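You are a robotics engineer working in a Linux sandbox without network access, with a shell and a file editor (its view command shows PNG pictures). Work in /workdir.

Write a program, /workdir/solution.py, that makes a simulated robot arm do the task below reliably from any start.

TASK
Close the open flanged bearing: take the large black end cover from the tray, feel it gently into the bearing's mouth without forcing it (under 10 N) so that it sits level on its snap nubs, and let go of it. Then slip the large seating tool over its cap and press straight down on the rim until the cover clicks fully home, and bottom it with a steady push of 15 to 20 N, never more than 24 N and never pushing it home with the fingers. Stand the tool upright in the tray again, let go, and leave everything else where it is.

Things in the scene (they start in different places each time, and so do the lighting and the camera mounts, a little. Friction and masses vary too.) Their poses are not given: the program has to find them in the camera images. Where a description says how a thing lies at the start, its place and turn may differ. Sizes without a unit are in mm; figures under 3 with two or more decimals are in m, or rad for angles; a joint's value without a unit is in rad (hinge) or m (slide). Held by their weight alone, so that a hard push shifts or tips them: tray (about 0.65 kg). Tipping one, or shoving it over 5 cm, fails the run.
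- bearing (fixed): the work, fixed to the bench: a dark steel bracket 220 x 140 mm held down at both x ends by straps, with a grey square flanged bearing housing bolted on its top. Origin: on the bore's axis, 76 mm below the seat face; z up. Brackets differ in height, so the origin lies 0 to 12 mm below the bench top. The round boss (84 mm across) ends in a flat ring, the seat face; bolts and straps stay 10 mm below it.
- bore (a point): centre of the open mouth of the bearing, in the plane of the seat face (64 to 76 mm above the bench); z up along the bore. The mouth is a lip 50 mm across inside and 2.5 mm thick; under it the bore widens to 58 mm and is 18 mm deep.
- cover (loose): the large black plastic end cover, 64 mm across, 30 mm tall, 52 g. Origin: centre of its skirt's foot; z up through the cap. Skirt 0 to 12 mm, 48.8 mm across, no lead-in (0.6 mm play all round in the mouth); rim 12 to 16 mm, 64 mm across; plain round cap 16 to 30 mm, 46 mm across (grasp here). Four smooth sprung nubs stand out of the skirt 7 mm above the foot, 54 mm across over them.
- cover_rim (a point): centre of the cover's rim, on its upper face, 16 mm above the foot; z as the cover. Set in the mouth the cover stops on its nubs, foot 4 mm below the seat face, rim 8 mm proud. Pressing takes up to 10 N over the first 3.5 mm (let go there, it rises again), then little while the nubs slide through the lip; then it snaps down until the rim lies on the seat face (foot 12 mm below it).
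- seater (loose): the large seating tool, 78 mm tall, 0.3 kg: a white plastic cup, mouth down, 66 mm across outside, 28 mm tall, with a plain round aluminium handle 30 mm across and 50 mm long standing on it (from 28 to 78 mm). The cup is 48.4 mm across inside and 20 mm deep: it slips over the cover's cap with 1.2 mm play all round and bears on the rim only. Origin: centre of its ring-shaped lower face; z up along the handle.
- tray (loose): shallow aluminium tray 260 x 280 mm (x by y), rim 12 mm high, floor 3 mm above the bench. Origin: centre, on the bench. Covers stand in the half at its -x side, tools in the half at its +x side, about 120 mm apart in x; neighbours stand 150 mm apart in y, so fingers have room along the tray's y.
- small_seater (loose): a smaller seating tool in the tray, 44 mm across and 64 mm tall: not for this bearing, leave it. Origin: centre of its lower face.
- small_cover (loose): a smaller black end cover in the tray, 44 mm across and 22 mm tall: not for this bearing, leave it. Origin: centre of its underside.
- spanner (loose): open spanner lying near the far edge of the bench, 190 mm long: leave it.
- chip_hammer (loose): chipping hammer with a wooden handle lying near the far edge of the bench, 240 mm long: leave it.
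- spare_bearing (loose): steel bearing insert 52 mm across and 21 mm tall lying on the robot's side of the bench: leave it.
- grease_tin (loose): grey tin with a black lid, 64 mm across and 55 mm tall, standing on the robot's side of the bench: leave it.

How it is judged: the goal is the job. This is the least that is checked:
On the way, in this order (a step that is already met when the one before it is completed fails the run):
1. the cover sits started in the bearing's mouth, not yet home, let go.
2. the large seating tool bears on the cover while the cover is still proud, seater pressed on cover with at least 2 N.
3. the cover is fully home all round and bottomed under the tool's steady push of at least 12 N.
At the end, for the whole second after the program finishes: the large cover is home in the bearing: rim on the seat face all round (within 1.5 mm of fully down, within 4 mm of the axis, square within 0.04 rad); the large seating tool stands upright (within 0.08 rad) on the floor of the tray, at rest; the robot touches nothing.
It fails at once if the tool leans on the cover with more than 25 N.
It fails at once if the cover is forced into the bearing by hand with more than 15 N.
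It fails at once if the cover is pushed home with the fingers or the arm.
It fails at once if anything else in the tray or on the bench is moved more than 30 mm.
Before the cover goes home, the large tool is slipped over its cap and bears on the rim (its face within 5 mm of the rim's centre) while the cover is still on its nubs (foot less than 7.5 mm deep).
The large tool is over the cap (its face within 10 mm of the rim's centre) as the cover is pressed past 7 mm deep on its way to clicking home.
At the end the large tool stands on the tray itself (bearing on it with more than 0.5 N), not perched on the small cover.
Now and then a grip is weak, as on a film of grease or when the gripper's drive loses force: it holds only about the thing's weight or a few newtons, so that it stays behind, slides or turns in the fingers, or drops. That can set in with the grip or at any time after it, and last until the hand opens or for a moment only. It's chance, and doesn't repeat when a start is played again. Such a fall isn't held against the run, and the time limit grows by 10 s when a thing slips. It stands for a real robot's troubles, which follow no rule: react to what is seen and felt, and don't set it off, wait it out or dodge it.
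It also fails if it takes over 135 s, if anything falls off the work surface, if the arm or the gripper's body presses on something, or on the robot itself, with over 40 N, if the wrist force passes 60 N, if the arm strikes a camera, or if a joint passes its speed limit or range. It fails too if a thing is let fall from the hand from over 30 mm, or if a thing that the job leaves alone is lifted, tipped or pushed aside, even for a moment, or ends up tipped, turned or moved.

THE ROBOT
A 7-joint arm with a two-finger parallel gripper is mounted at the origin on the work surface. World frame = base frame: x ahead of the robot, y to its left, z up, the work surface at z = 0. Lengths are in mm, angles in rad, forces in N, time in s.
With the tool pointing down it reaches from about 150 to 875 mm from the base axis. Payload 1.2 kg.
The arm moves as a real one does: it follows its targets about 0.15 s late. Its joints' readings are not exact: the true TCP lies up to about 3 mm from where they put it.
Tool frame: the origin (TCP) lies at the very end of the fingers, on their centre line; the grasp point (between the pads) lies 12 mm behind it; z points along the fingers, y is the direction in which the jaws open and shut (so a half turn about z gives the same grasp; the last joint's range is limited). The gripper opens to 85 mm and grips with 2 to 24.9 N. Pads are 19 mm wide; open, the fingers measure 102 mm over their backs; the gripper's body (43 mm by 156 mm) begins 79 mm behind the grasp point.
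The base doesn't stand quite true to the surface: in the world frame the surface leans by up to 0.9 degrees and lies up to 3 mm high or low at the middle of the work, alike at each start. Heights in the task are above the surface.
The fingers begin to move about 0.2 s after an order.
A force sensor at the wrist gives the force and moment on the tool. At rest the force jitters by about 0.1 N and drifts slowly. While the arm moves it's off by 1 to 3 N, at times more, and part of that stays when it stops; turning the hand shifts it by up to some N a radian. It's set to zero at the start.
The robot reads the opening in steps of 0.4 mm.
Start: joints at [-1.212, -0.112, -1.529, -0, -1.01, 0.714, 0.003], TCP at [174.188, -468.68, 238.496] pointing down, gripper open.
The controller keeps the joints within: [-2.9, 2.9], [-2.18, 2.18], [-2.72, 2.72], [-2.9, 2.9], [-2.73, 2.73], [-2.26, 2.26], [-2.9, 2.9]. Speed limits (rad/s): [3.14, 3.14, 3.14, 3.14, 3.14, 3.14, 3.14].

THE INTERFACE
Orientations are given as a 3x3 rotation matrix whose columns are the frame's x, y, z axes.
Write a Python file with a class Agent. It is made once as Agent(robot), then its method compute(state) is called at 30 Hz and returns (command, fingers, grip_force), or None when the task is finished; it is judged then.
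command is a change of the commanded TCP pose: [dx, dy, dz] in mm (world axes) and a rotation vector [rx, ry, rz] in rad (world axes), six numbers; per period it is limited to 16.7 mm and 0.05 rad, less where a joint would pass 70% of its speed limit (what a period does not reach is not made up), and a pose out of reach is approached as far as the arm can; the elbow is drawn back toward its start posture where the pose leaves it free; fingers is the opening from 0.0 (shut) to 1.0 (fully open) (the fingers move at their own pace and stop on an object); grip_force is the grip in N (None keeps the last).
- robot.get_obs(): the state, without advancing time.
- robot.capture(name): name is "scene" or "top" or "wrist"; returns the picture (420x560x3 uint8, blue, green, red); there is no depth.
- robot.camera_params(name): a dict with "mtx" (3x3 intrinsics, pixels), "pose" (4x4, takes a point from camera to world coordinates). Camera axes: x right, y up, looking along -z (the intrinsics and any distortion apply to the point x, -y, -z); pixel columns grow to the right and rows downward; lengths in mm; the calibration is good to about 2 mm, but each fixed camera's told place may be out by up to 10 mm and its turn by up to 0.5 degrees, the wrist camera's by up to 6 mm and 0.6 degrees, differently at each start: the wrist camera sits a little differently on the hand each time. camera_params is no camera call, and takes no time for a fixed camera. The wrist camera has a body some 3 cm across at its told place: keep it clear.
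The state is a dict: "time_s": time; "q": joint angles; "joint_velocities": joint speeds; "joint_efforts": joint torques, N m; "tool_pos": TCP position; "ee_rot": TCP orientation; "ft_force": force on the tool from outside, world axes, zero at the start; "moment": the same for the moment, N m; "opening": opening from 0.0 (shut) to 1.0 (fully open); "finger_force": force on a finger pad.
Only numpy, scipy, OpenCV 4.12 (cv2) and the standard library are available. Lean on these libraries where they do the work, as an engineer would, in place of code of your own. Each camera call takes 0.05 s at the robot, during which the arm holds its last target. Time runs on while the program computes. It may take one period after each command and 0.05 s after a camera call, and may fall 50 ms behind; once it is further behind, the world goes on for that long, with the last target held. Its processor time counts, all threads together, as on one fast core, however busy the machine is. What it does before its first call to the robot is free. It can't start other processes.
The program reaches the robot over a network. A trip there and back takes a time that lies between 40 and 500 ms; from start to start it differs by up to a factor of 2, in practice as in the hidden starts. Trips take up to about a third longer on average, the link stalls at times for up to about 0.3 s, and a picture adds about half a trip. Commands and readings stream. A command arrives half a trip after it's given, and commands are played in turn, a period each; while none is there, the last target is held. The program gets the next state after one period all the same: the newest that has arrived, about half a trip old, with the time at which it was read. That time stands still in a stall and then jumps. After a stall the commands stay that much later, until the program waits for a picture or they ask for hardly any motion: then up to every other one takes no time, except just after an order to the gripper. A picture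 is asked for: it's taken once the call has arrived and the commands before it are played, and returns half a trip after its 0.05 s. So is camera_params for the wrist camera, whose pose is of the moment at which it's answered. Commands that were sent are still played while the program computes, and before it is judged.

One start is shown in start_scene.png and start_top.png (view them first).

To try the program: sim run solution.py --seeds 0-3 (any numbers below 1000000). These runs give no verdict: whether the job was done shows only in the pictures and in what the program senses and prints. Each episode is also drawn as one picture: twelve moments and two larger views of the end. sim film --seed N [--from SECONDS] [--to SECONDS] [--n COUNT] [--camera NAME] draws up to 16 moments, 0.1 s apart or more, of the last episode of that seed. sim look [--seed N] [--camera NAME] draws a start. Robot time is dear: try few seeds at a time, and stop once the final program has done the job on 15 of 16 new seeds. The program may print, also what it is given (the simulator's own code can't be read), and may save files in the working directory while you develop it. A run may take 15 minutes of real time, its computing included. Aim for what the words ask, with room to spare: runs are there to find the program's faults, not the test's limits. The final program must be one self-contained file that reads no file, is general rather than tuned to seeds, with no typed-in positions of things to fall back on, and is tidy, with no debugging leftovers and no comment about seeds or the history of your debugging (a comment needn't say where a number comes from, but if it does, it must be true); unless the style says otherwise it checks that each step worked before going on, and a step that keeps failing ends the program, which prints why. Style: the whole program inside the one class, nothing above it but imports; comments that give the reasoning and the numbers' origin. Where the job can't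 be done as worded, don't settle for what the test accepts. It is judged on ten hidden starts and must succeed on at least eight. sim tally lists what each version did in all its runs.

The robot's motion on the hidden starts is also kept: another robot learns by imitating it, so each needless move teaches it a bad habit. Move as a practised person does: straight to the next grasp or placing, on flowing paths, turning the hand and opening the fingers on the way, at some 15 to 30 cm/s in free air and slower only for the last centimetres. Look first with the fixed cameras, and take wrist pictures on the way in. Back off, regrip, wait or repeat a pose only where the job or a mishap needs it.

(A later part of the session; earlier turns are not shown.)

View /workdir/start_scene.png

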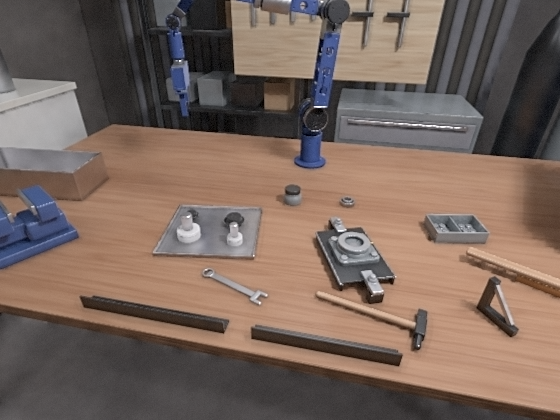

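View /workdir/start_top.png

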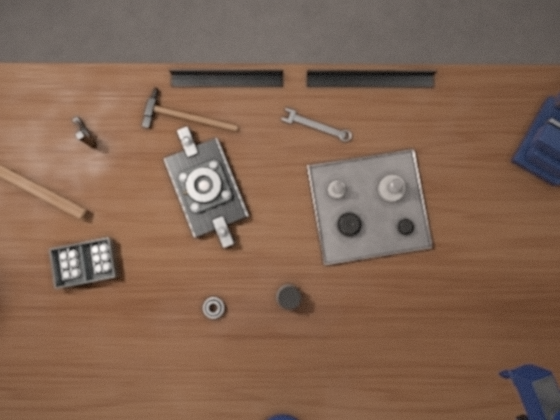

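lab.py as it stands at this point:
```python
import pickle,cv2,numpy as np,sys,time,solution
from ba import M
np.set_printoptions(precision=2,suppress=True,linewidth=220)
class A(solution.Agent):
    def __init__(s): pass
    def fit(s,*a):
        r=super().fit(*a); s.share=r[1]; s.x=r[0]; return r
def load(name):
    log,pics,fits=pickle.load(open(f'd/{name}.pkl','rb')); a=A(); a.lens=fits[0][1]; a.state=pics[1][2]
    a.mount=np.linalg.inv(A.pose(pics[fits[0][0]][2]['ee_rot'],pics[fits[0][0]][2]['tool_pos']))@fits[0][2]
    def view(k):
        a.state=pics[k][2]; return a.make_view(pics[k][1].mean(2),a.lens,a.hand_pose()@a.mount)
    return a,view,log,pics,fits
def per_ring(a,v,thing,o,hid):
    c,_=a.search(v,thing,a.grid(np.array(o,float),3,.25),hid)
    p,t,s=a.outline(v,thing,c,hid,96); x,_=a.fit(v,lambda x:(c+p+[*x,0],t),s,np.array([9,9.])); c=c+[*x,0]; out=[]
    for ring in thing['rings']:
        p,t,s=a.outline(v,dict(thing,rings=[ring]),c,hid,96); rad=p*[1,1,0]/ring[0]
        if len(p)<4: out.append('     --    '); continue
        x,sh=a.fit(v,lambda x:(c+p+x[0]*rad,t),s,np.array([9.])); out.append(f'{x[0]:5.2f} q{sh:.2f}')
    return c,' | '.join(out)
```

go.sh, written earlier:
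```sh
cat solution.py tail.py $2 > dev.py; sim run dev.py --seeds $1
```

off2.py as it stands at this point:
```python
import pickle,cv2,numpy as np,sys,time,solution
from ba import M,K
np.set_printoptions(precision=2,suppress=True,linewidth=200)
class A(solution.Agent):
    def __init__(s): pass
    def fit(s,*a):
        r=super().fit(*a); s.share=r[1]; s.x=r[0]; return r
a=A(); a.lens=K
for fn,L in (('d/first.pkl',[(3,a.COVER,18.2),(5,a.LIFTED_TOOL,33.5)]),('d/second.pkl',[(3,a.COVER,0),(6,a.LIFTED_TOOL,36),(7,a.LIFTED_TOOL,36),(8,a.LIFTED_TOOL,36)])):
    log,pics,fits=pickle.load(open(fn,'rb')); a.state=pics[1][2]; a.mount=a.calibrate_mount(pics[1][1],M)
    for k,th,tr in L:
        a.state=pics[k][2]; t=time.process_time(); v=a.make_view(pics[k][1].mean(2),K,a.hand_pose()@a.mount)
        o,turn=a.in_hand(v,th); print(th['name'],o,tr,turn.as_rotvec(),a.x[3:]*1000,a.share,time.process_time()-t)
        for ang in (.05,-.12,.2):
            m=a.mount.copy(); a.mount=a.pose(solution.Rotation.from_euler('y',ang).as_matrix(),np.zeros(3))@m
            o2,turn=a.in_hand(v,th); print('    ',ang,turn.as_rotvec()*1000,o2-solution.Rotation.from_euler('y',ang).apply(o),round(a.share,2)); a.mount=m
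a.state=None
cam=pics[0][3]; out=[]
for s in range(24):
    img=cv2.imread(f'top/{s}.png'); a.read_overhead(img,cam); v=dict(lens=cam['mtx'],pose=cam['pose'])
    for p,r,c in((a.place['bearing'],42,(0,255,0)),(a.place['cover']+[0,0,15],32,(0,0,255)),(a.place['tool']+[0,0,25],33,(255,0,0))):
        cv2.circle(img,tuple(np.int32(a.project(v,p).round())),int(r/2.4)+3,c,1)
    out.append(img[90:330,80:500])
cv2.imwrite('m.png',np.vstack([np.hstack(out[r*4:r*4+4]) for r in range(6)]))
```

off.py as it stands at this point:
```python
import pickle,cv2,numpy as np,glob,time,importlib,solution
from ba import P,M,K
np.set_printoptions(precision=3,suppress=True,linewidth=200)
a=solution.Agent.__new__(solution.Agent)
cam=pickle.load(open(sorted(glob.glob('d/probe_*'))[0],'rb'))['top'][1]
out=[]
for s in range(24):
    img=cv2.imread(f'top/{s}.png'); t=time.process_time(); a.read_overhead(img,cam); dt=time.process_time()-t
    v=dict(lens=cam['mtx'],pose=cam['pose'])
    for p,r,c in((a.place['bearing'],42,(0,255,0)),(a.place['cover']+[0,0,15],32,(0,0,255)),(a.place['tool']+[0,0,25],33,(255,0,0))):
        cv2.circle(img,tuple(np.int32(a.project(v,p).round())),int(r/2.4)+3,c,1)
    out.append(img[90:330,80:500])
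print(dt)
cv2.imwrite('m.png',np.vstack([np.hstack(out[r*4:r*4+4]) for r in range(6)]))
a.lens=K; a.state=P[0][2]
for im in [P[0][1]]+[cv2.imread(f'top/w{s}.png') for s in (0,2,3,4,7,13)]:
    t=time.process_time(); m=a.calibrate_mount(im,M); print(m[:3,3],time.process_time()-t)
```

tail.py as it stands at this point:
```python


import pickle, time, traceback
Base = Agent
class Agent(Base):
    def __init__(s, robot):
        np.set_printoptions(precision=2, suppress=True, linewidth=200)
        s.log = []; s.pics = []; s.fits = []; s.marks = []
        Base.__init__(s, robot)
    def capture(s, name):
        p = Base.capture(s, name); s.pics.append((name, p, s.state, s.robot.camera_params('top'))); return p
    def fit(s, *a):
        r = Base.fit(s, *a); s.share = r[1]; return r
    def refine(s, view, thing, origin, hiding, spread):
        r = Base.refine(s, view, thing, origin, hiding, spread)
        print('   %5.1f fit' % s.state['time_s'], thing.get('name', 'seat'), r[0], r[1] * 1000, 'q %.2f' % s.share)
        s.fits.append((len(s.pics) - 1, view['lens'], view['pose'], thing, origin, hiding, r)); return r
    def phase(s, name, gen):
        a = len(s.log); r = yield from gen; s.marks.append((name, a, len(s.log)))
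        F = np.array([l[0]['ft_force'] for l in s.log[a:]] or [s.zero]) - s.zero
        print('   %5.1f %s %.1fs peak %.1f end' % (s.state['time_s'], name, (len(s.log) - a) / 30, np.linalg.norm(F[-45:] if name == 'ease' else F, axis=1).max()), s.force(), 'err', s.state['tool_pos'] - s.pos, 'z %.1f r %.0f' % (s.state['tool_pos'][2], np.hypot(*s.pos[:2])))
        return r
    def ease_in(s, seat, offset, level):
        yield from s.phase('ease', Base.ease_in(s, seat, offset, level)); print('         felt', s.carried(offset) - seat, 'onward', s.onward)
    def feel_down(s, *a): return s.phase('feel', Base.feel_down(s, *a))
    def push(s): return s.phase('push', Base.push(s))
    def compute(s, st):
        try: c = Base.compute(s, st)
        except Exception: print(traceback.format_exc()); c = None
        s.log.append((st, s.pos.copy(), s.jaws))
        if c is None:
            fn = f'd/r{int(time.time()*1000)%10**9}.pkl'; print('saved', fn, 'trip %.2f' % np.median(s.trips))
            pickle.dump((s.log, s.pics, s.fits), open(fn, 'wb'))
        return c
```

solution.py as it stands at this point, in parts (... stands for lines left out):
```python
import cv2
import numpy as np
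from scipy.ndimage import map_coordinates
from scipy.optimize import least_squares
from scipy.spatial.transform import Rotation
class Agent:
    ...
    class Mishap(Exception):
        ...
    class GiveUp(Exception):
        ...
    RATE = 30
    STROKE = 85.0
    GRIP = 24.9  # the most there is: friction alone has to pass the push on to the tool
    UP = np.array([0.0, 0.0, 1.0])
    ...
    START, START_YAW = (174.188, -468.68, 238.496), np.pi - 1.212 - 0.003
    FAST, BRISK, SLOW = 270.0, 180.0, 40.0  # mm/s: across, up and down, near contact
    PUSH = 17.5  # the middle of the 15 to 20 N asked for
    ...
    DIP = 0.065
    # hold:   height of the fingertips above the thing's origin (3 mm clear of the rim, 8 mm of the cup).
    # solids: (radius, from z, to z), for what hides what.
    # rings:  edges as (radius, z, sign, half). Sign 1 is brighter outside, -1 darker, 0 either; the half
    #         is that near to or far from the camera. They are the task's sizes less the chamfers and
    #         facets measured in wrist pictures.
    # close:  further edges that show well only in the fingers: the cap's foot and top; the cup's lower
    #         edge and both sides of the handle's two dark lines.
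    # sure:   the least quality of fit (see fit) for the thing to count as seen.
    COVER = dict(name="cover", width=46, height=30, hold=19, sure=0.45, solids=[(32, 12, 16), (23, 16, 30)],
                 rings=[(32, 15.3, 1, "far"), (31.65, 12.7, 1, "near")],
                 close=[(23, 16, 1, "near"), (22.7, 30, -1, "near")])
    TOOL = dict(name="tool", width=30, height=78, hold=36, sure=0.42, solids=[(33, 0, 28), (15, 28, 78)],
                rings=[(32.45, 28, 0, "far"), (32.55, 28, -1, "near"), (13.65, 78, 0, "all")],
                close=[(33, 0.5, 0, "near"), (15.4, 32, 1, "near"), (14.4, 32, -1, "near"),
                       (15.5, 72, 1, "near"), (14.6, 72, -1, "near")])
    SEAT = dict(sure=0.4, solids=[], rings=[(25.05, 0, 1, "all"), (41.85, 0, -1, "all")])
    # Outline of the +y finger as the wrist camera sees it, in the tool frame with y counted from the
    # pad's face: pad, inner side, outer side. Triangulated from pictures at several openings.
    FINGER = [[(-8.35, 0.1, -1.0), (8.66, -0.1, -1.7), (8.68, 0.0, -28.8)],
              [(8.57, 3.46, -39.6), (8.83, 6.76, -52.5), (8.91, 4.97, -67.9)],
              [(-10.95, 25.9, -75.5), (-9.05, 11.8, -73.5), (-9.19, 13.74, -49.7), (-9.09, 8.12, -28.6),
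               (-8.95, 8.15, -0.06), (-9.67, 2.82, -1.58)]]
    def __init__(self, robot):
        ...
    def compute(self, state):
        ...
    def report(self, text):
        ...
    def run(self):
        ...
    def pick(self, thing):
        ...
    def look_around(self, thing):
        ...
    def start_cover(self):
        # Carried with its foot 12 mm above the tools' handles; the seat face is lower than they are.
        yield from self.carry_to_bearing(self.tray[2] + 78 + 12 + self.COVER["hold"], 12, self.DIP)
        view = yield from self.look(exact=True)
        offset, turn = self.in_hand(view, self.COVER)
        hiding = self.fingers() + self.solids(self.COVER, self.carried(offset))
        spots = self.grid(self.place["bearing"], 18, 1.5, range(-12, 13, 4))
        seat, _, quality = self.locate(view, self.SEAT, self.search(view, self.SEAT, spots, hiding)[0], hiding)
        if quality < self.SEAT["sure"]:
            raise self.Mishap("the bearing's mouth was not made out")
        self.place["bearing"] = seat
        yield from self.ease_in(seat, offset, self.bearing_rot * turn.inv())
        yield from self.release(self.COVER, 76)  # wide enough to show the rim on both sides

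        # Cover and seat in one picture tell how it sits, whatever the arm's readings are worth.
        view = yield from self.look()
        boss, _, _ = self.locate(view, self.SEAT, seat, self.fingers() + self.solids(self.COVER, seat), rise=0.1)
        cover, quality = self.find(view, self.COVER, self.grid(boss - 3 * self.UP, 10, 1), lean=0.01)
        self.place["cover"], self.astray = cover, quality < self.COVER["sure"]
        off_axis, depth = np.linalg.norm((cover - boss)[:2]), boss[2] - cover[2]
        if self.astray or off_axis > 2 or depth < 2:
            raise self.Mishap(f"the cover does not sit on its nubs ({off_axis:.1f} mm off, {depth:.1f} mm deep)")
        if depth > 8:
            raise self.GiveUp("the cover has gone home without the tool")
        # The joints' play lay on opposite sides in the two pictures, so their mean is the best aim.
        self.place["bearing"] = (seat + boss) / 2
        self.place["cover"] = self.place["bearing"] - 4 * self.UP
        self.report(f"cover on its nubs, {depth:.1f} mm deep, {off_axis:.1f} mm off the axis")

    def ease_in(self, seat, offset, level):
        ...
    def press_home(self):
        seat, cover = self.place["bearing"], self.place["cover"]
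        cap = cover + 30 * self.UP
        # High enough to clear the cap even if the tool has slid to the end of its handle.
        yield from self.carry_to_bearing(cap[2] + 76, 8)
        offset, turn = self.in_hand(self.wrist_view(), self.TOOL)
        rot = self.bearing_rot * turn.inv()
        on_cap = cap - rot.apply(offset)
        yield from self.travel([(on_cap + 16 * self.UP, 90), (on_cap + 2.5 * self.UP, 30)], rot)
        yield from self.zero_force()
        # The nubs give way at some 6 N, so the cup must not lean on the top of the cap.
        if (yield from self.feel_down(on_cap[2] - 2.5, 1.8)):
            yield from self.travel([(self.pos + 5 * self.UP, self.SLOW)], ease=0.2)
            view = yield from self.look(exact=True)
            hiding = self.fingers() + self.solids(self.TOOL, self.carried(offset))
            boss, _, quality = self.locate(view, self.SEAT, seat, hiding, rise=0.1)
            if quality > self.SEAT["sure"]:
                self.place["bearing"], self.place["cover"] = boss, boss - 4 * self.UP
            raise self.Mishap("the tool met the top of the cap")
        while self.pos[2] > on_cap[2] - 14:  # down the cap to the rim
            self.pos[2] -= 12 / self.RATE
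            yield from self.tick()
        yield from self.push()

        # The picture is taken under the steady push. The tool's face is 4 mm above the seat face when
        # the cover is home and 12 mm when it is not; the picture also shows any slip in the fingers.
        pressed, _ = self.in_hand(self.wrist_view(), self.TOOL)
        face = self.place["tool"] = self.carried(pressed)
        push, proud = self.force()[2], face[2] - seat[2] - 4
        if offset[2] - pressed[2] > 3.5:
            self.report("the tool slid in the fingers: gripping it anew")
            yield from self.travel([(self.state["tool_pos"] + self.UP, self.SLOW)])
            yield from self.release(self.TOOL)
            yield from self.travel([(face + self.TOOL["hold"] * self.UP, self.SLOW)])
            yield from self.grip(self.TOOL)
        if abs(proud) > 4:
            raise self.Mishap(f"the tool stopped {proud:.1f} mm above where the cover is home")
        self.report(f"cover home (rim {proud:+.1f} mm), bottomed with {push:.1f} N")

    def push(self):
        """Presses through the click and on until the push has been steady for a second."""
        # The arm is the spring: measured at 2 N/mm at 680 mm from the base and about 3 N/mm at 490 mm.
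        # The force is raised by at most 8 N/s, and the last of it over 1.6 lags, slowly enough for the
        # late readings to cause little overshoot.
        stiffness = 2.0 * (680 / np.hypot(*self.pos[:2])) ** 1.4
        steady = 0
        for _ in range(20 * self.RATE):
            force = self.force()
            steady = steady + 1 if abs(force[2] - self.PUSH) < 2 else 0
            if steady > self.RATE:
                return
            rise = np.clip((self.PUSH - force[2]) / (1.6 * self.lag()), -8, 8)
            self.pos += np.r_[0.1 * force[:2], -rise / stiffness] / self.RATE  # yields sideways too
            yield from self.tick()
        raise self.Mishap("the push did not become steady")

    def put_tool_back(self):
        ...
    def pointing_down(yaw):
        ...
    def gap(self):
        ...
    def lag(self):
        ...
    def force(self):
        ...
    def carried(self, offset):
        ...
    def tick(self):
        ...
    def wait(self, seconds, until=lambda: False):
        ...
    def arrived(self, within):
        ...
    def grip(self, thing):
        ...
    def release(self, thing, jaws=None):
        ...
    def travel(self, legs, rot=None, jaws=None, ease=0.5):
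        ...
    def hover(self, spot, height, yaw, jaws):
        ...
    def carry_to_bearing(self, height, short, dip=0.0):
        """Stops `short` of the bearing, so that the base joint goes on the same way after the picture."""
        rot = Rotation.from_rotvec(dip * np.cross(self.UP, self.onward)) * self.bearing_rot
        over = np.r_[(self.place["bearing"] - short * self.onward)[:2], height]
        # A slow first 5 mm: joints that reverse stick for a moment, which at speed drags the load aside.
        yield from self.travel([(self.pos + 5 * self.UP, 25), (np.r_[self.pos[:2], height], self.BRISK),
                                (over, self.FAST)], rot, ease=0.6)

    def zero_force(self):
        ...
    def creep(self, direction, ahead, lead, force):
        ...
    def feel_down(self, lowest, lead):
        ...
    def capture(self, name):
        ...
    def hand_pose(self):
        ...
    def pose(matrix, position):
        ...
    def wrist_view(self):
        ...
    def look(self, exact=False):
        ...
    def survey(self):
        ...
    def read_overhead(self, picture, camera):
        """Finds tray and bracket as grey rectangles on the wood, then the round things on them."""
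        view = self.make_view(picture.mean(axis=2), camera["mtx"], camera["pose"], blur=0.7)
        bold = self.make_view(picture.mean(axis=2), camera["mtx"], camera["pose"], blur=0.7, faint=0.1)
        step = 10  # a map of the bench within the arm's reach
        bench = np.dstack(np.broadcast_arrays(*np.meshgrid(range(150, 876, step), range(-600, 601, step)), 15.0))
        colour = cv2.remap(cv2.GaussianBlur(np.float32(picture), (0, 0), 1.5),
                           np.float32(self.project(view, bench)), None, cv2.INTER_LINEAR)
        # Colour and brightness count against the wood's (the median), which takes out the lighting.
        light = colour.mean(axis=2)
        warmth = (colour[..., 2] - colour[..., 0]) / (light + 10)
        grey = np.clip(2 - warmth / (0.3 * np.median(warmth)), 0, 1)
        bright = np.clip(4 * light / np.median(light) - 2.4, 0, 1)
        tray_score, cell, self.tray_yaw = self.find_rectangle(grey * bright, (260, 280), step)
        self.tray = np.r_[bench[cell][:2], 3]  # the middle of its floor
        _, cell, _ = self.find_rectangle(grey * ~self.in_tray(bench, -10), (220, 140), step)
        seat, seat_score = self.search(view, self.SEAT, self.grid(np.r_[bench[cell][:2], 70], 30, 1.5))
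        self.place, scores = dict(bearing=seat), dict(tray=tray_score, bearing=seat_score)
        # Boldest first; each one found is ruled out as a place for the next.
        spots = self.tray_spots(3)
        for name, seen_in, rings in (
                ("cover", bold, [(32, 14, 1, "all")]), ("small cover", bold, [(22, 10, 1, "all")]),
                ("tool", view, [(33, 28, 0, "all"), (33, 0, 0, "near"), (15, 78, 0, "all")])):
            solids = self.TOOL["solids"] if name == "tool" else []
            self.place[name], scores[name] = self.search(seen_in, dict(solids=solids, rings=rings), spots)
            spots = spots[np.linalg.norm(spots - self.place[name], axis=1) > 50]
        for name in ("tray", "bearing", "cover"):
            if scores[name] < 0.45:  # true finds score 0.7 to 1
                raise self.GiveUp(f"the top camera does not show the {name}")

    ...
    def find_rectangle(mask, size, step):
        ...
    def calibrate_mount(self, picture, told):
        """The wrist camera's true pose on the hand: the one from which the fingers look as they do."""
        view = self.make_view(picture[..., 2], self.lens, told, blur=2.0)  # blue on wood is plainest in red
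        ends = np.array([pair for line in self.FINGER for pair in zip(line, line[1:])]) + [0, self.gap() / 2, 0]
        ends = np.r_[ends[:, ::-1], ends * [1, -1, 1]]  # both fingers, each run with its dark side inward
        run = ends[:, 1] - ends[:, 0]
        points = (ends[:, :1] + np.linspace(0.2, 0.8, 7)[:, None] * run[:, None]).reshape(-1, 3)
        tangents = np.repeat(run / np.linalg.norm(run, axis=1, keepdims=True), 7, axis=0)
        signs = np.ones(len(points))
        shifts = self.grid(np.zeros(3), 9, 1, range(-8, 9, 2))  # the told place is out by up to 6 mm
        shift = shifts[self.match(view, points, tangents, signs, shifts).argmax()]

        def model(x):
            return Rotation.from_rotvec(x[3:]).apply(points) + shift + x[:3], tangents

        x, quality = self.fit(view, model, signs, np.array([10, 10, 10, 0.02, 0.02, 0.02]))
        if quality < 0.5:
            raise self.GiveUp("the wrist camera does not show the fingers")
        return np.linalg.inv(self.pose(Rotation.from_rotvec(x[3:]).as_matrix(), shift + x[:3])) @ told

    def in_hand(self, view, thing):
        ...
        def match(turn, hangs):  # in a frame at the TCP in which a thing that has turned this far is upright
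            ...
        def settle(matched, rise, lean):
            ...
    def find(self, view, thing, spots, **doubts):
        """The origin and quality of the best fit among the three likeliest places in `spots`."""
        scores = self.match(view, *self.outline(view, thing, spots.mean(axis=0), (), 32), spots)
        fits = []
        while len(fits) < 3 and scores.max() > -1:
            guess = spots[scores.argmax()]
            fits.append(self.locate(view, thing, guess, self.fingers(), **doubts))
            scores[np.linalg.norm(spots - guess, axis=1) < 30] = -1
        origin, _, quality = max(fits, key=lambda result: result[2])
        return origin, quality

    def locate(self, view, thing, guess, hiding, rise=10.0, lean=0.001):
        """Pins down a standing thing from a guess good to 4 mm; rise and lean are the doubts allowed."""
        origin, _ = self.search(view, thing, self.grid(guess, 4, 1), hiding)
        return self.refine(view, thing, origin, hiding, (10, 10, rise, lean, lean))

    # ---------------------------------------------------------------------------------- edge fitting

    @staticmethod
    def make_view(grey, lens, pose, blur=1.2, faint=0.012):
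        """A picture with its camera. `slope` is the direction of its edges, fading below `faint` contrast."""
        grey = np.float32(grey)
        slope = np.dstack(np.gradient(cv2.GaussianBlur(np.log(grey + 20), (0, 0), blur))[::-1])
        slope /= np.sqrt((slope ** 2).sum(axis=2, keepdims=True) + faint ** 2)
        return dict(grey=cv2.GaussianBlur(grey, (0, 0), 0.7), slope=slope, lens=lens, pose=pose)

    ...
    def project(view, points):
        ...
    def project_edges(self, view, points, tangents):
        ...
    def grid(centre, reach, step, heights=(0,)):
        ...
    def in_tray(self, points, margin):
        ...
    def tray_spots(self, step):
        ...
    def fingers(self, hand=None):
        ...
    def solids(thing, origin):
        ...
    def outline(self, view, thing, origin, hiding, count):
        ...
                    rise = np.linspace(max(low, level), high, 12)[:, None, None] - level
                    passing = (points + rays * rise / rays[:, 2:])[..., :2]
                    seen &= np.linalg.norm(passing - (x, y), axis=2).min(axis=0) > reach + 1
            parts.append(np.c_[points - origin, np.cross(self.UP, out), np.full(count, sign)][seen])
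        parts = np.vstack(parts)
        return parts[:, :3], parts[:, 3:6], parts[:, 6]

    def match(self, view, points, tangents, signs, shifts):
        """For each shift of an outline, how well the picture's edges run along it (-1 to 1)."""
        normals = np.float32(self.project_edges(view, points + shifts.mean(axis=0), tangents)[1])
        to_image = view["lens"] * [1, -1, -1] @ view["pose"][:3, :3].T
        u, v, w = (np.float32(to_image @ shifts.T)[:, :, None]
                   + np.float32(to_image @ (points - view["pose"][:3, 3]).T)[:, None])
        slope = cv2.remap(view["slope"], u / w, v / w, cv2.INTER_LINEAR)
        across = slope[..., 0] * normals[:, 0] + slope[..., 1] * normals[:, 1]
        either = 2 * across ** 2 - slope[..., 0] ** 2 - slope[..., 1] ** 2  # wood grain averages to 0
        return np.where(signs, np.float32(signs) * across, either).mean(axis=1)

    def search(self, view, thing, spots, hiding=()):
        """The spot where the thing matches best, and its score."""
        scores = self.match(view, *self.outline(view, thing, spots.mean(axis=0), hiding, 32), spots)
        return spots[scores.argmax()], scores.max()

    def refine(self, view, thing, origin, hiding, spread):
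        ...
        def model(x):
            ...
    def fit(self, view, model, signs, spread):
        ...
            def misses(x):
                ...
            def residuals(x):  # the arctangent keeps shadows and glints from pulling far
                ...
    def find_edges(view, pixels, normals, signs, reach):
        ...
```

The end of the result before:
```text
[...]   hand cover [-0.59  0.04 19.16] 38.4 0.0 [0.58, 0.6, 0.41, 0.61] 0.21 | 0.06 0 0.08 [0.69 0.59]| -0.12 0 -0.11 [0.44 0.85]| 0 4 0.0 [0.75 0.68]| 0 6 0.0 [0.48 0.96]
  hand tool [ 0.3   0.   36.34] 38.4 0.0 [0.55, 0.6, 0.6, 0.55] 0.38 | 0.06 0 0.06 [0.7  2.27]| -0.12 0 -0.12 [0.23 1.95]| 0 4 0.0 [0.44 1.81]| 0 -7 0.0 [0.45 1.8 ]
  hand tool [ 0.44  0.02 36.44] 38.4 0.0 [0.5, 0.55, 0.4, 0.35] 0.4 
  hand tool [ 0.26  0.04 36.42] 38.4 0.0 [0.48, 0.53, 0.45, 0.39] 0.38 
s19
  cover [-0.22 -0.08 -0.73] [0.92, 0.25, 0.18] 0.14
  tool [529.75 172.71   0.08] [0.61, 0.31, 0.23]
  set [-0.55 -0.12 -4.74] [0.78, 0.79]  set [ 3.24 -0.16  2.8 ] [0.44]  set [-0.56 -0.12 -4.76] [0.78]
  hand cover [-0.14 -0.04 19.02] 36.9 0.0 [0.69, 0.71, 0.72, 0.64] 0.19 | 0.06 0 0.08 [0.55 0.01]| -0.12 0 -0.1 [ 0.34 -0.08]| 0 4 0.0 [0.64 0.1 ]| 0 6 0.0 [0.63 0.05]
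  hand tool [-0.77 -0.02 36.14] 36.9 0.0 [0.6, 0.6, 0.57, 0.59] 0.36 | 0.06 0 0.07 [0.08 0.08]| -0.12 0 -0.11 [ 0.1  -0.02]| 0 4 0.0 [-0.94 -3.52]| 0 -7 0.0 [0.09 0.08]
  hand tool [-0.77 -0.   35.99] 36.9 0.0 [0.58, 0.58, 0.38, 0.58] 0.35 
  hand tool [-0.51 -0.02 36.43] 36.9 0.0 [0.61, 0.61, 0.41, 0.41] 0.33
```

```bash
cd /workdir; cat > ed.py <<'E'
s=open('solution.py').read()
def R(a,b):
    global s
    assert s.count(a)==1,(s.count(a),a); s=s.replace(a,b)
def B(start,end,new):
    global s
    a=s.index(start); b=s.index(end,a); s=s[:a]+new+s[b:]
def save(): open('solution.py','w').write(s)
E
python3 - <<'E'
from ed import *
R('''    # sure:   the least''','''    # faint:  contrast (a pixel's change in log brightness) below which an edge counts for little. Black on
    #         grey is bold, so shadows can be played down; white on aluminium is not.
    # sure:   the least''')
R('hold=19, sure=0.45, solids=[(32, 12, 16), (23, 16, 30)],','hold=19, faint=0.08, sure=0.45,\n                 solids=[(32, 12, 16), (23, 16, 30)],')
R('hold=36, sure=0.42, solids=[(33, 0, 28), (15, 28, 78)],','hold=36, faint=0.012, sure=0.45,\n                solids=[(33, 0, 28), (15, 28, 78)],')
R("SEAT = dict(sure=0.4,","SEAT = dict(faint=0.03, sure=0.4,")
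R('''        bold = self.make_view(picture.mean(axis=2), camera["mtx"], camera["pose"], blur=0.7, faint=0.1)
''','')
B("        # Boldest first","            spots = spots[np.linalg.norm",'''        # Boldest first; each one found is ruled out as a place for the next. At 2.5 mm a pixel the
        # things are plain rings.
        spots = self.tray_spots(3)
        for name, thing, rings in (
                ("cover", self.COVER, [(32, 14, 1, "all")]),
                ("small cover", dict(self.COVER, solids=[]), [(22, 10, 1, "all")]),
                ("tool", self.TOOL, [(33, 28, 0, "all"), (33, 0, 0, "near"), (15, 78, 0, "all")])):
            self.place[name], scores[name] = self.search(view, dict(thing, rings=rings), spots)
''')
R("self.match(view, points, tangents, signs, shifts).argmax()","self.match(view, points, tangents, signs, shifts, 0.02).argmax()")
R('''self.outline(view, thing, spots.mean(axis=0), (), 32), spots)''','''self.outline(view, thing, spots.mean(axis=0), (), 32), spots, thing["faint"])''')
R('''self.outline(view, thing, spots.mean(axis=0), hiding, 32), spots)''','''self.outline(view, thing, spots.mean(axis=0), hiding, 32), spots, thing["faint"])''')
B("    def make_view(","        return dict(grey",'''    def make_view(grey, lens, pose, blur=1.2):
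        """A picture with its camera. The slope of the logarithm is the same in bright and dim light."""
        grey = np.float32(grey)
        slope = np.dstack(np.gradient(cv2.GaussianBlur(np.log(grey + 20), (0, 0), blur))[::-1])
''')
R("signs, shifts):\n","signs, shifts, faint):\n")
B("        across = slope[..., 0]","        return np.where(signs, np.float32",'''        across = (slope[..., 0] * normals[:, 0] + slope[..., 1] * normals[:, 1])
        power = slope[..., 0] ** 2 + slope[..., 1] ** 2
        either = (2 * across ** 2 - power) / (power + faint ** 2)  # grain and brush marks average to 0
''')
R("across = (slope[..., 0] * normals[:, 0] + slope[..., 1] * normals[:, 1])","across = slope[..., 0] * normals[:, 0] + slope[..., 1] * normals[:, 1]")
R("np.float32(signs) * across, either)","np.float32(signs) * across / np.sqrt(power + faint ** 2), either)")
R('''        cover, quality = self.find(view, self.COVER, self.grid(boss - 3 * self.UP, 10, 1), lean=0.01)
''','''        cover, quality = max((self.find(view, self.COVER, self.grid(boss - depth * self.UP, 10, 1), lean=0.01)
                              for depth in (4, 2, 0)), key=lambda result: result[1])
''')
save()
E
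OMP_NUM_THREADS=1 python3 r5.py; cat > offtop.py <<'E'
from lab import *
class T(A):
    def search(s,*a):
        r=super().search(*a); s.sc.append(round(float(r[1]),2)); return r
a=T(); cam=pickle.load(open('d/second.pkl','rb'))[1][0][3]; out=[]
for s in range(24):
    a.sc=[]; img=cv2.imread(f'top/{s}.png'); a.read_overhead(img,cam); print(a.sc,a.place['tool'][:2],end=' ')
E
python3 offtop.py
```

```text
second
  cover [ 0.28 -0.08  0.41] [0.83, 0.18, 0.19] 0.16
  tool [689.72 147.34  -0.21] [0.6, 0.29, 0.32]
  set [ 0.45 -0.67 -3.4 ] [0.83, 0.69]  set [ 0.47 -0.67 -3.38] [0.7]  set [ 0.43 -0.66 -3.4 ] [0.7]
  hand cover [ 1.53 -0.01 18.95] 35.9 0.0 [0.66, 0.75, 0.68, 0.49] 0.18 | 0.06 0 0.04 [0.12 1.83]| -0.12 0 -0.15 [-0.32  2.22]| 0 4 -0.04 [-0.03  2.92]| 0 6 -0.04 [-0.04  2.92]
  hand tool [ 1.27 -0.06 36.01] 35.9 0.0 [0.51, 0.51, 0.35, 0.5] 0.44 | 0.06 0 0.05 [0.39 1.25]| -0.12 0 -0.12 [0.17 1.11]| 0 4 0.0 [-1.17 -3.66]| 0 -7 0.0 [0.32 1.27]
  hand tool [ 1.58 -0.01 36.04] 35.9 0.0 [0.51, 0.51, 0.36, 0.4] 0.42 
  hand tool [ 1.43 -0.03 36.03] 35.9 0.0 [0.53, 0.53, 0.53, 0.43] 0.37 
s0
  cover [-0.   -0.1  -0.28] [0.87, 0.15, 0.17] 0.19
  tool [ 551.15 -136.6     0.37] [0.57, 0.36, 0.32]
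  set [ 0.02  0.37 -2.63] [0.63, 0.86]  set [ 0.03  0.39 -2.59] [0.86]  set [ 0.03  0.4  -2.58] [0.83]
  set [ 0.18  0.33 -3.5 ] [0.66, 0.79]  set [ 0.2   0.35 -3.47] [0.8]  set [ 0.17  0.33 -3.52] [0.79]
  hand cover [ 0.06 -0.04 18.97] 36.0 0.0 [0.53, 0.58, 0.59, 0.41] 0.23 | 0.06 0 0.0 [-1.34  0.1 ]| -0.12 0 -0.06 [ 0.32 -4.76]| 0 4 0.05 [-0.3  -4.26]| 0 6 0.05 [-0.29 -4.25]
  hand tool [-0.59  0.02 35.5 ] 36.0 0.0 [0.48, 0.5, 0.5, 0.43] 0.4 | 0.06 0 0.06 [-0.23 -0.68]| -0.12 0 -0.11 [-0.04 -0.98]| 0 4 0.0 [-0.99 -3.21]| 0 -7 0.0 [-0.17 -0.78]
  hand tool [-0.51  0.   35.41] 36.0 0.0 [0.48, 0.51, 0.46, 0.49] 0.39 
  hand tool [-0.4   0.04 35.51] 36.0 0.0 [0.54, 0.55, 0.41, 0.47] 0.47 
s7
  cover [ 0.08  0.01 -0.03] [0.86, 0.15, 0.21] 0.16
  tool [621.19 143.67   0.23] [0.62, 0.33, 0.26]
  set [ 0.45 -0.51 -2.81] [0.65, 0.64]  set [ 0.03  0.06 -4.47] [0.69]  set [ 0.43 -0.5  -2.83] [0.65]
  hand cover [ 0.25 -0.03 19.  ] 37.55 0.0 [0.62, 0.63, 0.63, 0.52] 0.19 | 0.06 0 0.07 [0.36 0.16]| -0.12 0 -0.11 [ 0.11 -0.1 ]| 0 4 0.0 [ 0.   -0.02]| 0 6 0.0 [0.33 3.53]
  hand tool [ 1.24 -0.02 35.84] 37.55 0.0 [0.54, 0.56, 0.47, 0.56] 0.37 | 0.06 0 0.07 [-0.32 -1.7 ]| -0.12 0 -0.11 [-0.04 -1.7 ]| 0 4 0.0 [-0.87 -3.38]| 0 -7 0.0 [-0.26 -1.54]
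  hand tool [ 1.31 -0.06 35.9 ] 37.55 0.0 [0.53, 0.54, 0.45, 0.39] 0.4 
  hand tool [ 1.38 -0.01 35.96] 37.55 0.0 [0.61, 0.54, 0.48, 0.59] 0.39 
s13
  cover [-0.13 -0.02 -0.28] [0.86, 0.2, 0.2] 0.15
  tool [590.15 269.55   0.06] [0.61, 0.37, 0.21]
  set [ 0.22  0.3  -4.43] [0.81, 0.84]  set [ 0.21  0.3  -4.43] [0.85]  set [ 0.2   0.31 -4.45] [0.85]
  hand cover [-0.59  0.04 19.16] 38.4 0.0 [0.58, 0.6, 0.6, 0.39] 0.19 | 0.06 0 0.08 [0.69 0.56]| -0.12 0 -0.11 [0.45 0.87]| 0 4 0.0 [0.73 0.61]| 0 6 0.0 [0.48 0.95]
  hand tool [ 0.3   0.   36.34] 38.4 0.0 [0.55, 0.6, 0.6, 0.55] 0.39 | 0.06 0 0.06 [0.7  2.27]| -0.12 0 -0.12 [0.23 1.95]| 0 4 0.0 [0.44 1.81]| 0 -7 0.0 [0.45 1.8 ]
  hand tool [ 0.44  0.02 36.44] 38.4 0.0 [0.5, 0.55, 0.4, 0.44] 0.39 
  hand tool [ 0.26  0.04 36.42] 38.4 0.0 [0.48, 0.53, 0.45, 0.43] 0.38 
s19
  cover [-0.22 -0.08 -0.73] [0.92, 0.21, 0.2] 0.15
  tool [529.75 172.71   0.08] [0.61, 0.31, 0.25]
  set [-0.55 -0.12 -4.74] [0.78, 0.79]  set [ 3.24 -0.16  2.8 ] [0.44]  set [-0.56 -0.12 -4.76] [0.78]
  hand cover [-0.14 -0.04 19.02] 36.9 0.0 [0.69, 0.72, 0.64, 0.72] 0.19 | 0.06 0 0.08 [0.55 0.01]| -0.12 0 -0.1 [ 0.34 -0.08]| 0 4 0.0 [0.64 0.1 ]| 0 6 0.0 [0.63 0.08]
  hand tool [-0.77 -0.02 36.14] 36.9 0.0 [0.6, 0.6, 0.57, 0.43] 0.36 | 0.06 0 0.07 [0.09 0.08]| -0.12 0 -0.11 [ 0.1  -0.02]| 0 4 0.0 [-0.94 -3.52]| 0 -7 0.0 [0.09 0.08]
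  hand tool [-0.77 -0.   35.99] 36.9 0.0 [0.58, 0.58, 0.38, 0.58] 0.37 
  hand tool [-0.51 -0.02 36.43] 36.9 0.0 [0.61, 0.61, 0.41, 0.41] 0.36 
[0.96, 0.93, 0.92, 0.63] [ 549. -136.] [0.97, 0.91, 0.91, 0.79] [677. 161.] [0.98, 0.94, 0.94, 0.64] [ 493. -306.] [0.95, 0.91, 0.91, 0.58] [609.   8.] [0.95, 0.93, 0.93, 0.57] [ 609. -159.] [0.93, 0.91, 0.92, 0.62] [598. 102.] [0.95, 0.9, 0.91, 0.65] [564. -45.] [0.94, 0.91, 0.91, 0.48] [616. 118.] [0.97, 0.93, 0.93, 0.55] [ 609. -203.] [0.97, 0.91, 0.91, 0.68] [638.  40.] [0.92, 0.9, 0.94, 0.54] [ 540. -166.] [0.96, 0.92, 0.92, 0.64] [ 621. -117.] [0.98, 0.93, 0.93, 0.63] [580. 126.] [0.97, 0.85, 0.87, 0.56] [587. 251.] [0.98, 0.91, 0.93, 0.57] [670. 137.] [0.97, 0.87, 0.89, 0.7] [ 672. -184.] [0.96, 0.92, 0.92, 0.69] [593. 253.] [0.83, 0.89, 0.89, 0.61] [ 550. -147.] [0.97, 0.92, 0.91, 0.66] [515. 152.] [0.98, 0.89, 0.9, 0.67] [514. 170.] [0.94, 0.91, 0.92, 0.67] [534. 151.] [0.94, 0.91, 0.9, 0.71] [ 634. -221.] [0.97, 0.91, 0.92, 0.46] [552. 278.] [0.98, 0.95, 0.94, 0.63] [ 573. -342.]
```

```bash
cd /workdir; python3 - <<'E'
from ed import *
R('''1.8)):
            yield from self.travel([(self.pos + 5''','''1.8)):
            self.hang = self.state["tool_pos"][2] - cap[2]  # the touch has measured it
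            yield from self.travel([(self.pos + 5''')
R("        yield from self.push()\n","        clicked = yield from self.push()\n")
R('''        if abs(proud) > 4:
            raise self.Mishap(f"the tool stopped {proud:.1f} mm above where the cover is home")
        self.report(f"cover home (rim {proud:+.1f} mm), bottomed with {push:.1f} N")''','''        if proud > 4 or (proud < -3 and not clicked):
            raise self.Mishap(f"the tool stopped {proud:+.1f} mm from where the cover is home")
        self.report(f"cover home ({'click' if clicked else 'no click'} felt, {proud:+.1f} mm), "
                    f"bottomed with {push:.1f} N")''')
R('''steady for a second."""''','''steady for a second. True if it clicked."""''')
R('''        steady = 0
''','''        steady, peak, clicked = 0, 0.0, False
''')
R('''            steady = steady + 1 if''','''            peak = max(peak, force[2])
            clicked |= peak > 3 and force[2] < peak / 2
            steady = steady + 1 if''')
R('''            if steady > self.RATE:
                return
''','''            if steady > self.RATE:
                return clicked
''')
save()
s=open('tail.py').read()
a=s.index("        print('   %5.1f fit'"); b=s.index("    def phase")
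s=s[:a]+'''        s.last.append((view['lens'], view['pose'], thing, origin, hiding, r)); return r
    last = []
    def keep(s, tag, o):
        f = min(s.last, key=lambda f: abs(np.linalg.norm(f[5][0]) - np.linalg.norm(o)))
        print('   %5.1f' % s.state['time_s'], tag, o, 'q %.2f' % f[5][2], np.array([g[5][2] for g in s.last]))
        s.fits.append((len(s.pics) - 1, *f)); s.last = []
    infind = False
    def find(s, view, thing, *a, **k):
        s.infind = True; r = Base.find(s, view, thing, *a, **k); s.infind = False; s.keep('find ' + thing['name'], r[0]); return r
    def locate(s, *a, **k):
        r = Base.locate(s, *a, **k)
        if not s.infind: s.keep('seat', r[0])
        return r
    def in_hand(s, view, thing):
        r = Base.in_hand(s, view, thing); s.keep('hand %s turn %.2f' % (thing['name'], r[1].as_rotvec()[1]), r[0]); return r
'''+s[b:]
s=s.replace("np.linalg.norm(F[-45:] if name == 'ease' else F, axis=1).max()","np.linalg.norm(F[-60:] if name == 'ease' else F, axis=1).max()")
open('tail.py','w').write(s)
E
sh go.sh 0,13,2,22 2>&1 | tee o2.txt
```

```text
seed 0: ran (56.28 s, 1.5 s of it while the program computed)
  peaks (forces smoothed over 0.04 s; joint_speed as a share of its limit): {'wrist_N': 16.65, 'joint_speed': 0.2}
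  printed:
         6.8 find cover [454.51 -67.83   0.86] q 0.88 [0.88 0.13 0.19]
     10.3 s  mishap: the cover slipped out of the fingers
        12.3 find cover [451.25 -65.28   0.73] q 0.87 [0.87 0.25 0.19]
        18.1 hand cover turn 0.00 [ 0.14 -0.04 18.97] q 0.53 [0.53 0.59 0.59 0.38]
        18.1 seat [503.99 259.98  58.26] q 0.78 [0.78]
        22.9 ease 4.7s peak 4.4 end [ 1.64 -2.37  3.01] err [-1.41  2.13  0.48] z 74.3 r 568
             felt [ 0.36 -0.54 -2.85] onward [-0.45  0.89  0.  ]
        24.6 seat [504.31 258.66  58.27] q 0.58 [0.58]
        24.6 find cover [504.33 258.9   55.39] q 0.81 [0.81]
        24.6 find cover [504.34 258.9   55.39] q 0.81 [0.81]
        24.6 find cover [504.33 258.9   55.38] q 0.81 [0.81]
     24.6 s  cover on its nubs, 2.9 mm deep, 0.2 mm off the axis
        28.1 find tool [ 551.43 -137.01    1.17] q 0.53 [0.53 0.37 0.32]
        33.9 hand tool turn 0.00 [-0.69 -0.   35.5 ] q 0.46 [0.46 0.47 0.47 0.46]
        38.0 feel 2.2s peak 0.7 end [ 0.05 -0.29  0.47] err [-0.02  0.02  1.64] z 117.2 r 566
        44.2 push 5.4s peak 19.5 end [-4.   -2.36 18.87] err [0.83 0.57 5.79] z 98.8 r 565
        44.9 hand tool turn 0.00 [-0.66  0.03 35.11] q 0.49 [0.49 0.5  0.48 0.48]
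     44.9 s  cover home (click felt, +1.4 mm), bottomed with 18.9 N
        49.1 hand tool turn 0.00 [-0.48  0.09 35.15] q 0.55 [0.55 0.55 0.54 0.42]
        52.0 feel 1.4s peak 1.5 end [ 0.1  -0.33  1.44] err [ 0.04 -0.02  2.3 ] z 37.4 r 568
        54.7 find tool [ 551.73 -137.72    1.9 ] q 0.51 [0.51]
     54.7 s  tool stands in the tray
    saved d/r217339434.pkl trip 0.42
seed 13: ran (48.02 s, 1.18 s of it while the program computed)
  peaks (forces smoothed over 0.04 s; joint_speed as a share of its limit): {'wrist_N': 15.42, 'joint_speed': 0.23}
  printed:
         6.6 find cover [514.94 206.33  -0.88] q 0.84 [0.84 0.22 0.14]
        12.1 hand cover turn 0.00 [-0.74  0.02 19.13] q 0.59 [0.59 0.59 0.61 0.38]
        12.1 seat [ 463.88 -138.47   73.08] q 0.83 [0.83]
        16.0 ease 3.8s peak 2.4 end [0.3  0.69 1.8 ] err [ 0.07 -0.7  -0.31] z 88.1 r 483
             felt [ 0.43  0.71 -4.09] onward [-0.27 -0.96  0.  ]
        17.4 seat [ 463.96 -137.77   73.07] q 0.75 [0.75]
        17.4 find cover [ 463.72 -137.64   68.77] q 0.74 [0.74]
        17.4 find cover [ 463.73 -137.64   68.77] q 0.74 [0.74]
        17.4 find cover [ 463.71 -137.64   68.77] q 0.73 [0.73]
     17.4 s  cover on its nubs, 4.3 mm deep, 0.3 mm off the axis
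        20.7 find tool [589.9  269.58  -0.71] q 0.61 [0.61 0.33 0.19]
        26.5 hand tool turn 0.00 [ 0.89 -0.01 36.09] q 0.55 [0.55 0.55 0.54 0.45]
        30.0 feel 1.8s peak 0.9 end [0.29 0.56 0.54] err [-0.01 -0.01  1.69] z 132.6 r 485
        36.6 push 5.8s peak 18.9 end [-3.36  2.06 18.41] err [ 0.69 -0.45  4.86] z 114.2 r 484
        37.1 hand tool turn 0.00 [ 1.01  0.07 36.33] q 0.56 [0.56 0.57 0.46 0.29]
     37.1 s  cover home (click felt, +0.7 mm), bottomed with 18.4 N
        41.3 hand tool turn 0.00 [ 1.12 -0.   36.71] q 0.51 [0.51 0.52 0.44 0.29]
        44.2 feel 1.5s peak 1.5 end [ 0.18 -0.34  1.55] err [-0.08 -0.08  1.95] z 35.6 r 649
        46.6 find tool [591.02 269.47  -0.38] q 0.56 [0.56]
     46.6 s  tool stands in the tray
    saved d/r217306482.pkl trip 0.29
seed 2: ran (55.48 s, 1.53 s of it while the program computed)
  peaks (forces smoothed over 0.04 s; joint_speed as a share of its limit): {'wrist_N': 15.9, 'joint_speed': 0.19}
  printed:
         5.2 find cover [ 425.63 -194.89    2.46] q 0.87 [0.87 0.21 0.19]
      8.7 s  mishap: the cover slipped out of the fingers
        10.3 find cover [ 423.7  -187.54    1.92] q 0.86 [0.86 0.19 0.23]
        16.8 hand cover turn 0.00 [-0.8  -0.05 18.91] q 0.61 [0.61 0.62 0.56 0.58]
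        16.8 seat [540.41 267.45  67.22] q 0.68 [0.68]
        21.3 ease 4.5s peak 4.4 end [ 0.38 -1.01  3.16] err [-0.54  1.51  0.36] z 83.3 r 602
             felt [ 0.8  -1.54 -2.82] onward [-0.44  0.9   0.  ]
        22.8 seat [541.23 265.72  67.23] q 0.40 [0.4]
        22.8 find cover [541.61 265.87  65.11] q 0.73 [0.73]
        22.8 find cover [541.63 265.87  65.12] q 0.74 [0.74]
        22.8 find cover [541.63 265.87  65.13] q 0.74 [0.74]
     22.8 s  cover on its nubs, 2.1 mm deep, 0.4 mm off the axis
        27.2 find tool [ 479.51 -273.15    2.44] q 0.63 [0.63 0.26 0.2 ]
        33.9 hand tool turn 0.00 [ 0.56 -0.04 35.35] q 0.48 [0.48 0.51 0.47 0.45]
        37.5 feel 1.8s peak 0.5 end [-0.09 -0.04  0.03] err [-0.01  0.03  1.61] z 126.0 r 604
        43.4 push 5.1s peak 19.2 end [-3.62 -1.72 18.71] err [0.96 0.5  6.61] z 107.9 r 603
        43.9 hand tool turn 0.00 [ 0.95 -0.05 35.12] q 0.47 [0.47 0.51 0.53 0.39]
     43.9 s  cover home (click felt, +1.5 mm), bottomed with 18.7 N
        49.1 hand tool turn 0.00 [ 0.73  0.03 35.02] q 0.52 [0.52 0.52 0.29 0.52]
        51.6 feel 1.0s peak 1.6 end [-0.16 -0.24  1.43] err [-0.04 -0.14  2.22] z 38.7 r 553
        53.9 find tool [ 479.06 -273.63    3.31] q 0.50 [0.5]
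     53.9 s  tool stands in the tray
    saved d/r217339037.pkl trip 0.31
seed 22: ran (48.98 s, 1.19 s of it while the program computed)
  peaks (forces smoothed over 0.04 s; joint_speed as a share of its limit): {'wrist_N': 13.63, 'joint_speed': 0.27}
  printed:
         7.7 find cover [430.39 266.63  -1.36] q 0.90 [0.9  0.09 0.18]
        13.5 hand cover turn 0.00 [-0.66  0.   18.99] q 0.64 [0.64 0.62 0.65 0.45]
        13.5 seat [669.83 -46.07  63.88] q 0.75 [0.75]
        17.7 ease 4.1s peak 1.9 end [ 0.53 -0.47  1.53] err [ 0.15 -0.62  0.05] z 79.1 r 670
             felt [-0.12  0.58 -3.72] onward [-0.07 -1.    0.  ]
        19.3 seat [669.19 -45.15  63.87] q 0.56 [0.56]
        19.3 find cover [669.84 -45.31  59.86] q 0.76 [0.76]
        19.3 find cover [669.84 -45.31  59.86] q 0.75 [0.75]
        19.3 find cover [672.93 -46.54  65.3 ] q 0.43 [0.43]
     19.3 s  cover on its nubs, 4.0 mm deep, 0.7 mm off the axis
        22.4 find tool [542.42 289.73  -1.46] q 0.62 [0.62 0.28 0.18]
        28.0 hand tool turn 0.00 [ 1.55 -0.04 35.99] q 0.51 [0.51 0.51 0.48 0.45]
        32.0 feel 2.3s peak 1.2 end [-0.18 -0.47  0.63] err [-0.   -0.08  1.58] z 123.3 r 673
        37.6 push 4.8s peak 18.3 end [-4.06  0.33 17.66] err [0.97 0.07 6.59] z 104.1 r 672
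        38.2 hand tool turn 0.00 [ 1.84 -0.05 36.09] q 0.48 [0.48 0.48 0.49 0.41]
     38.2 s  cover home (click felt, +0.1 mm), bottomed with 17.7 N
        42.1 hand tool turn 0.00 [ 1.8  -0.02 36.02] q 0.58 [0.58 0.53 0.48 0.47]
        45.0 feel 1.5s peak 1.5 end [-0.3  -0.3   1.75] err [-0.03 -0.    1.98] z 34.8 r 617
        47.5 find tool [543.51 289.51  -1.28] q 0.64 [0.64]
     47.5 s  tool stands in the tray
    saved d/r217309237.pkl trip 0.36
seed 0 drawn, picture: /workdir/pics/film_13_0.png
seed 2 drawn, picture: /workdir/pics/film_13_2.png
seed 13 drawn, picture: /workdir/pics/film_13_13.png
seed 22 drawn, picture: /workdir/pics/film_13_22.png
4 run
```

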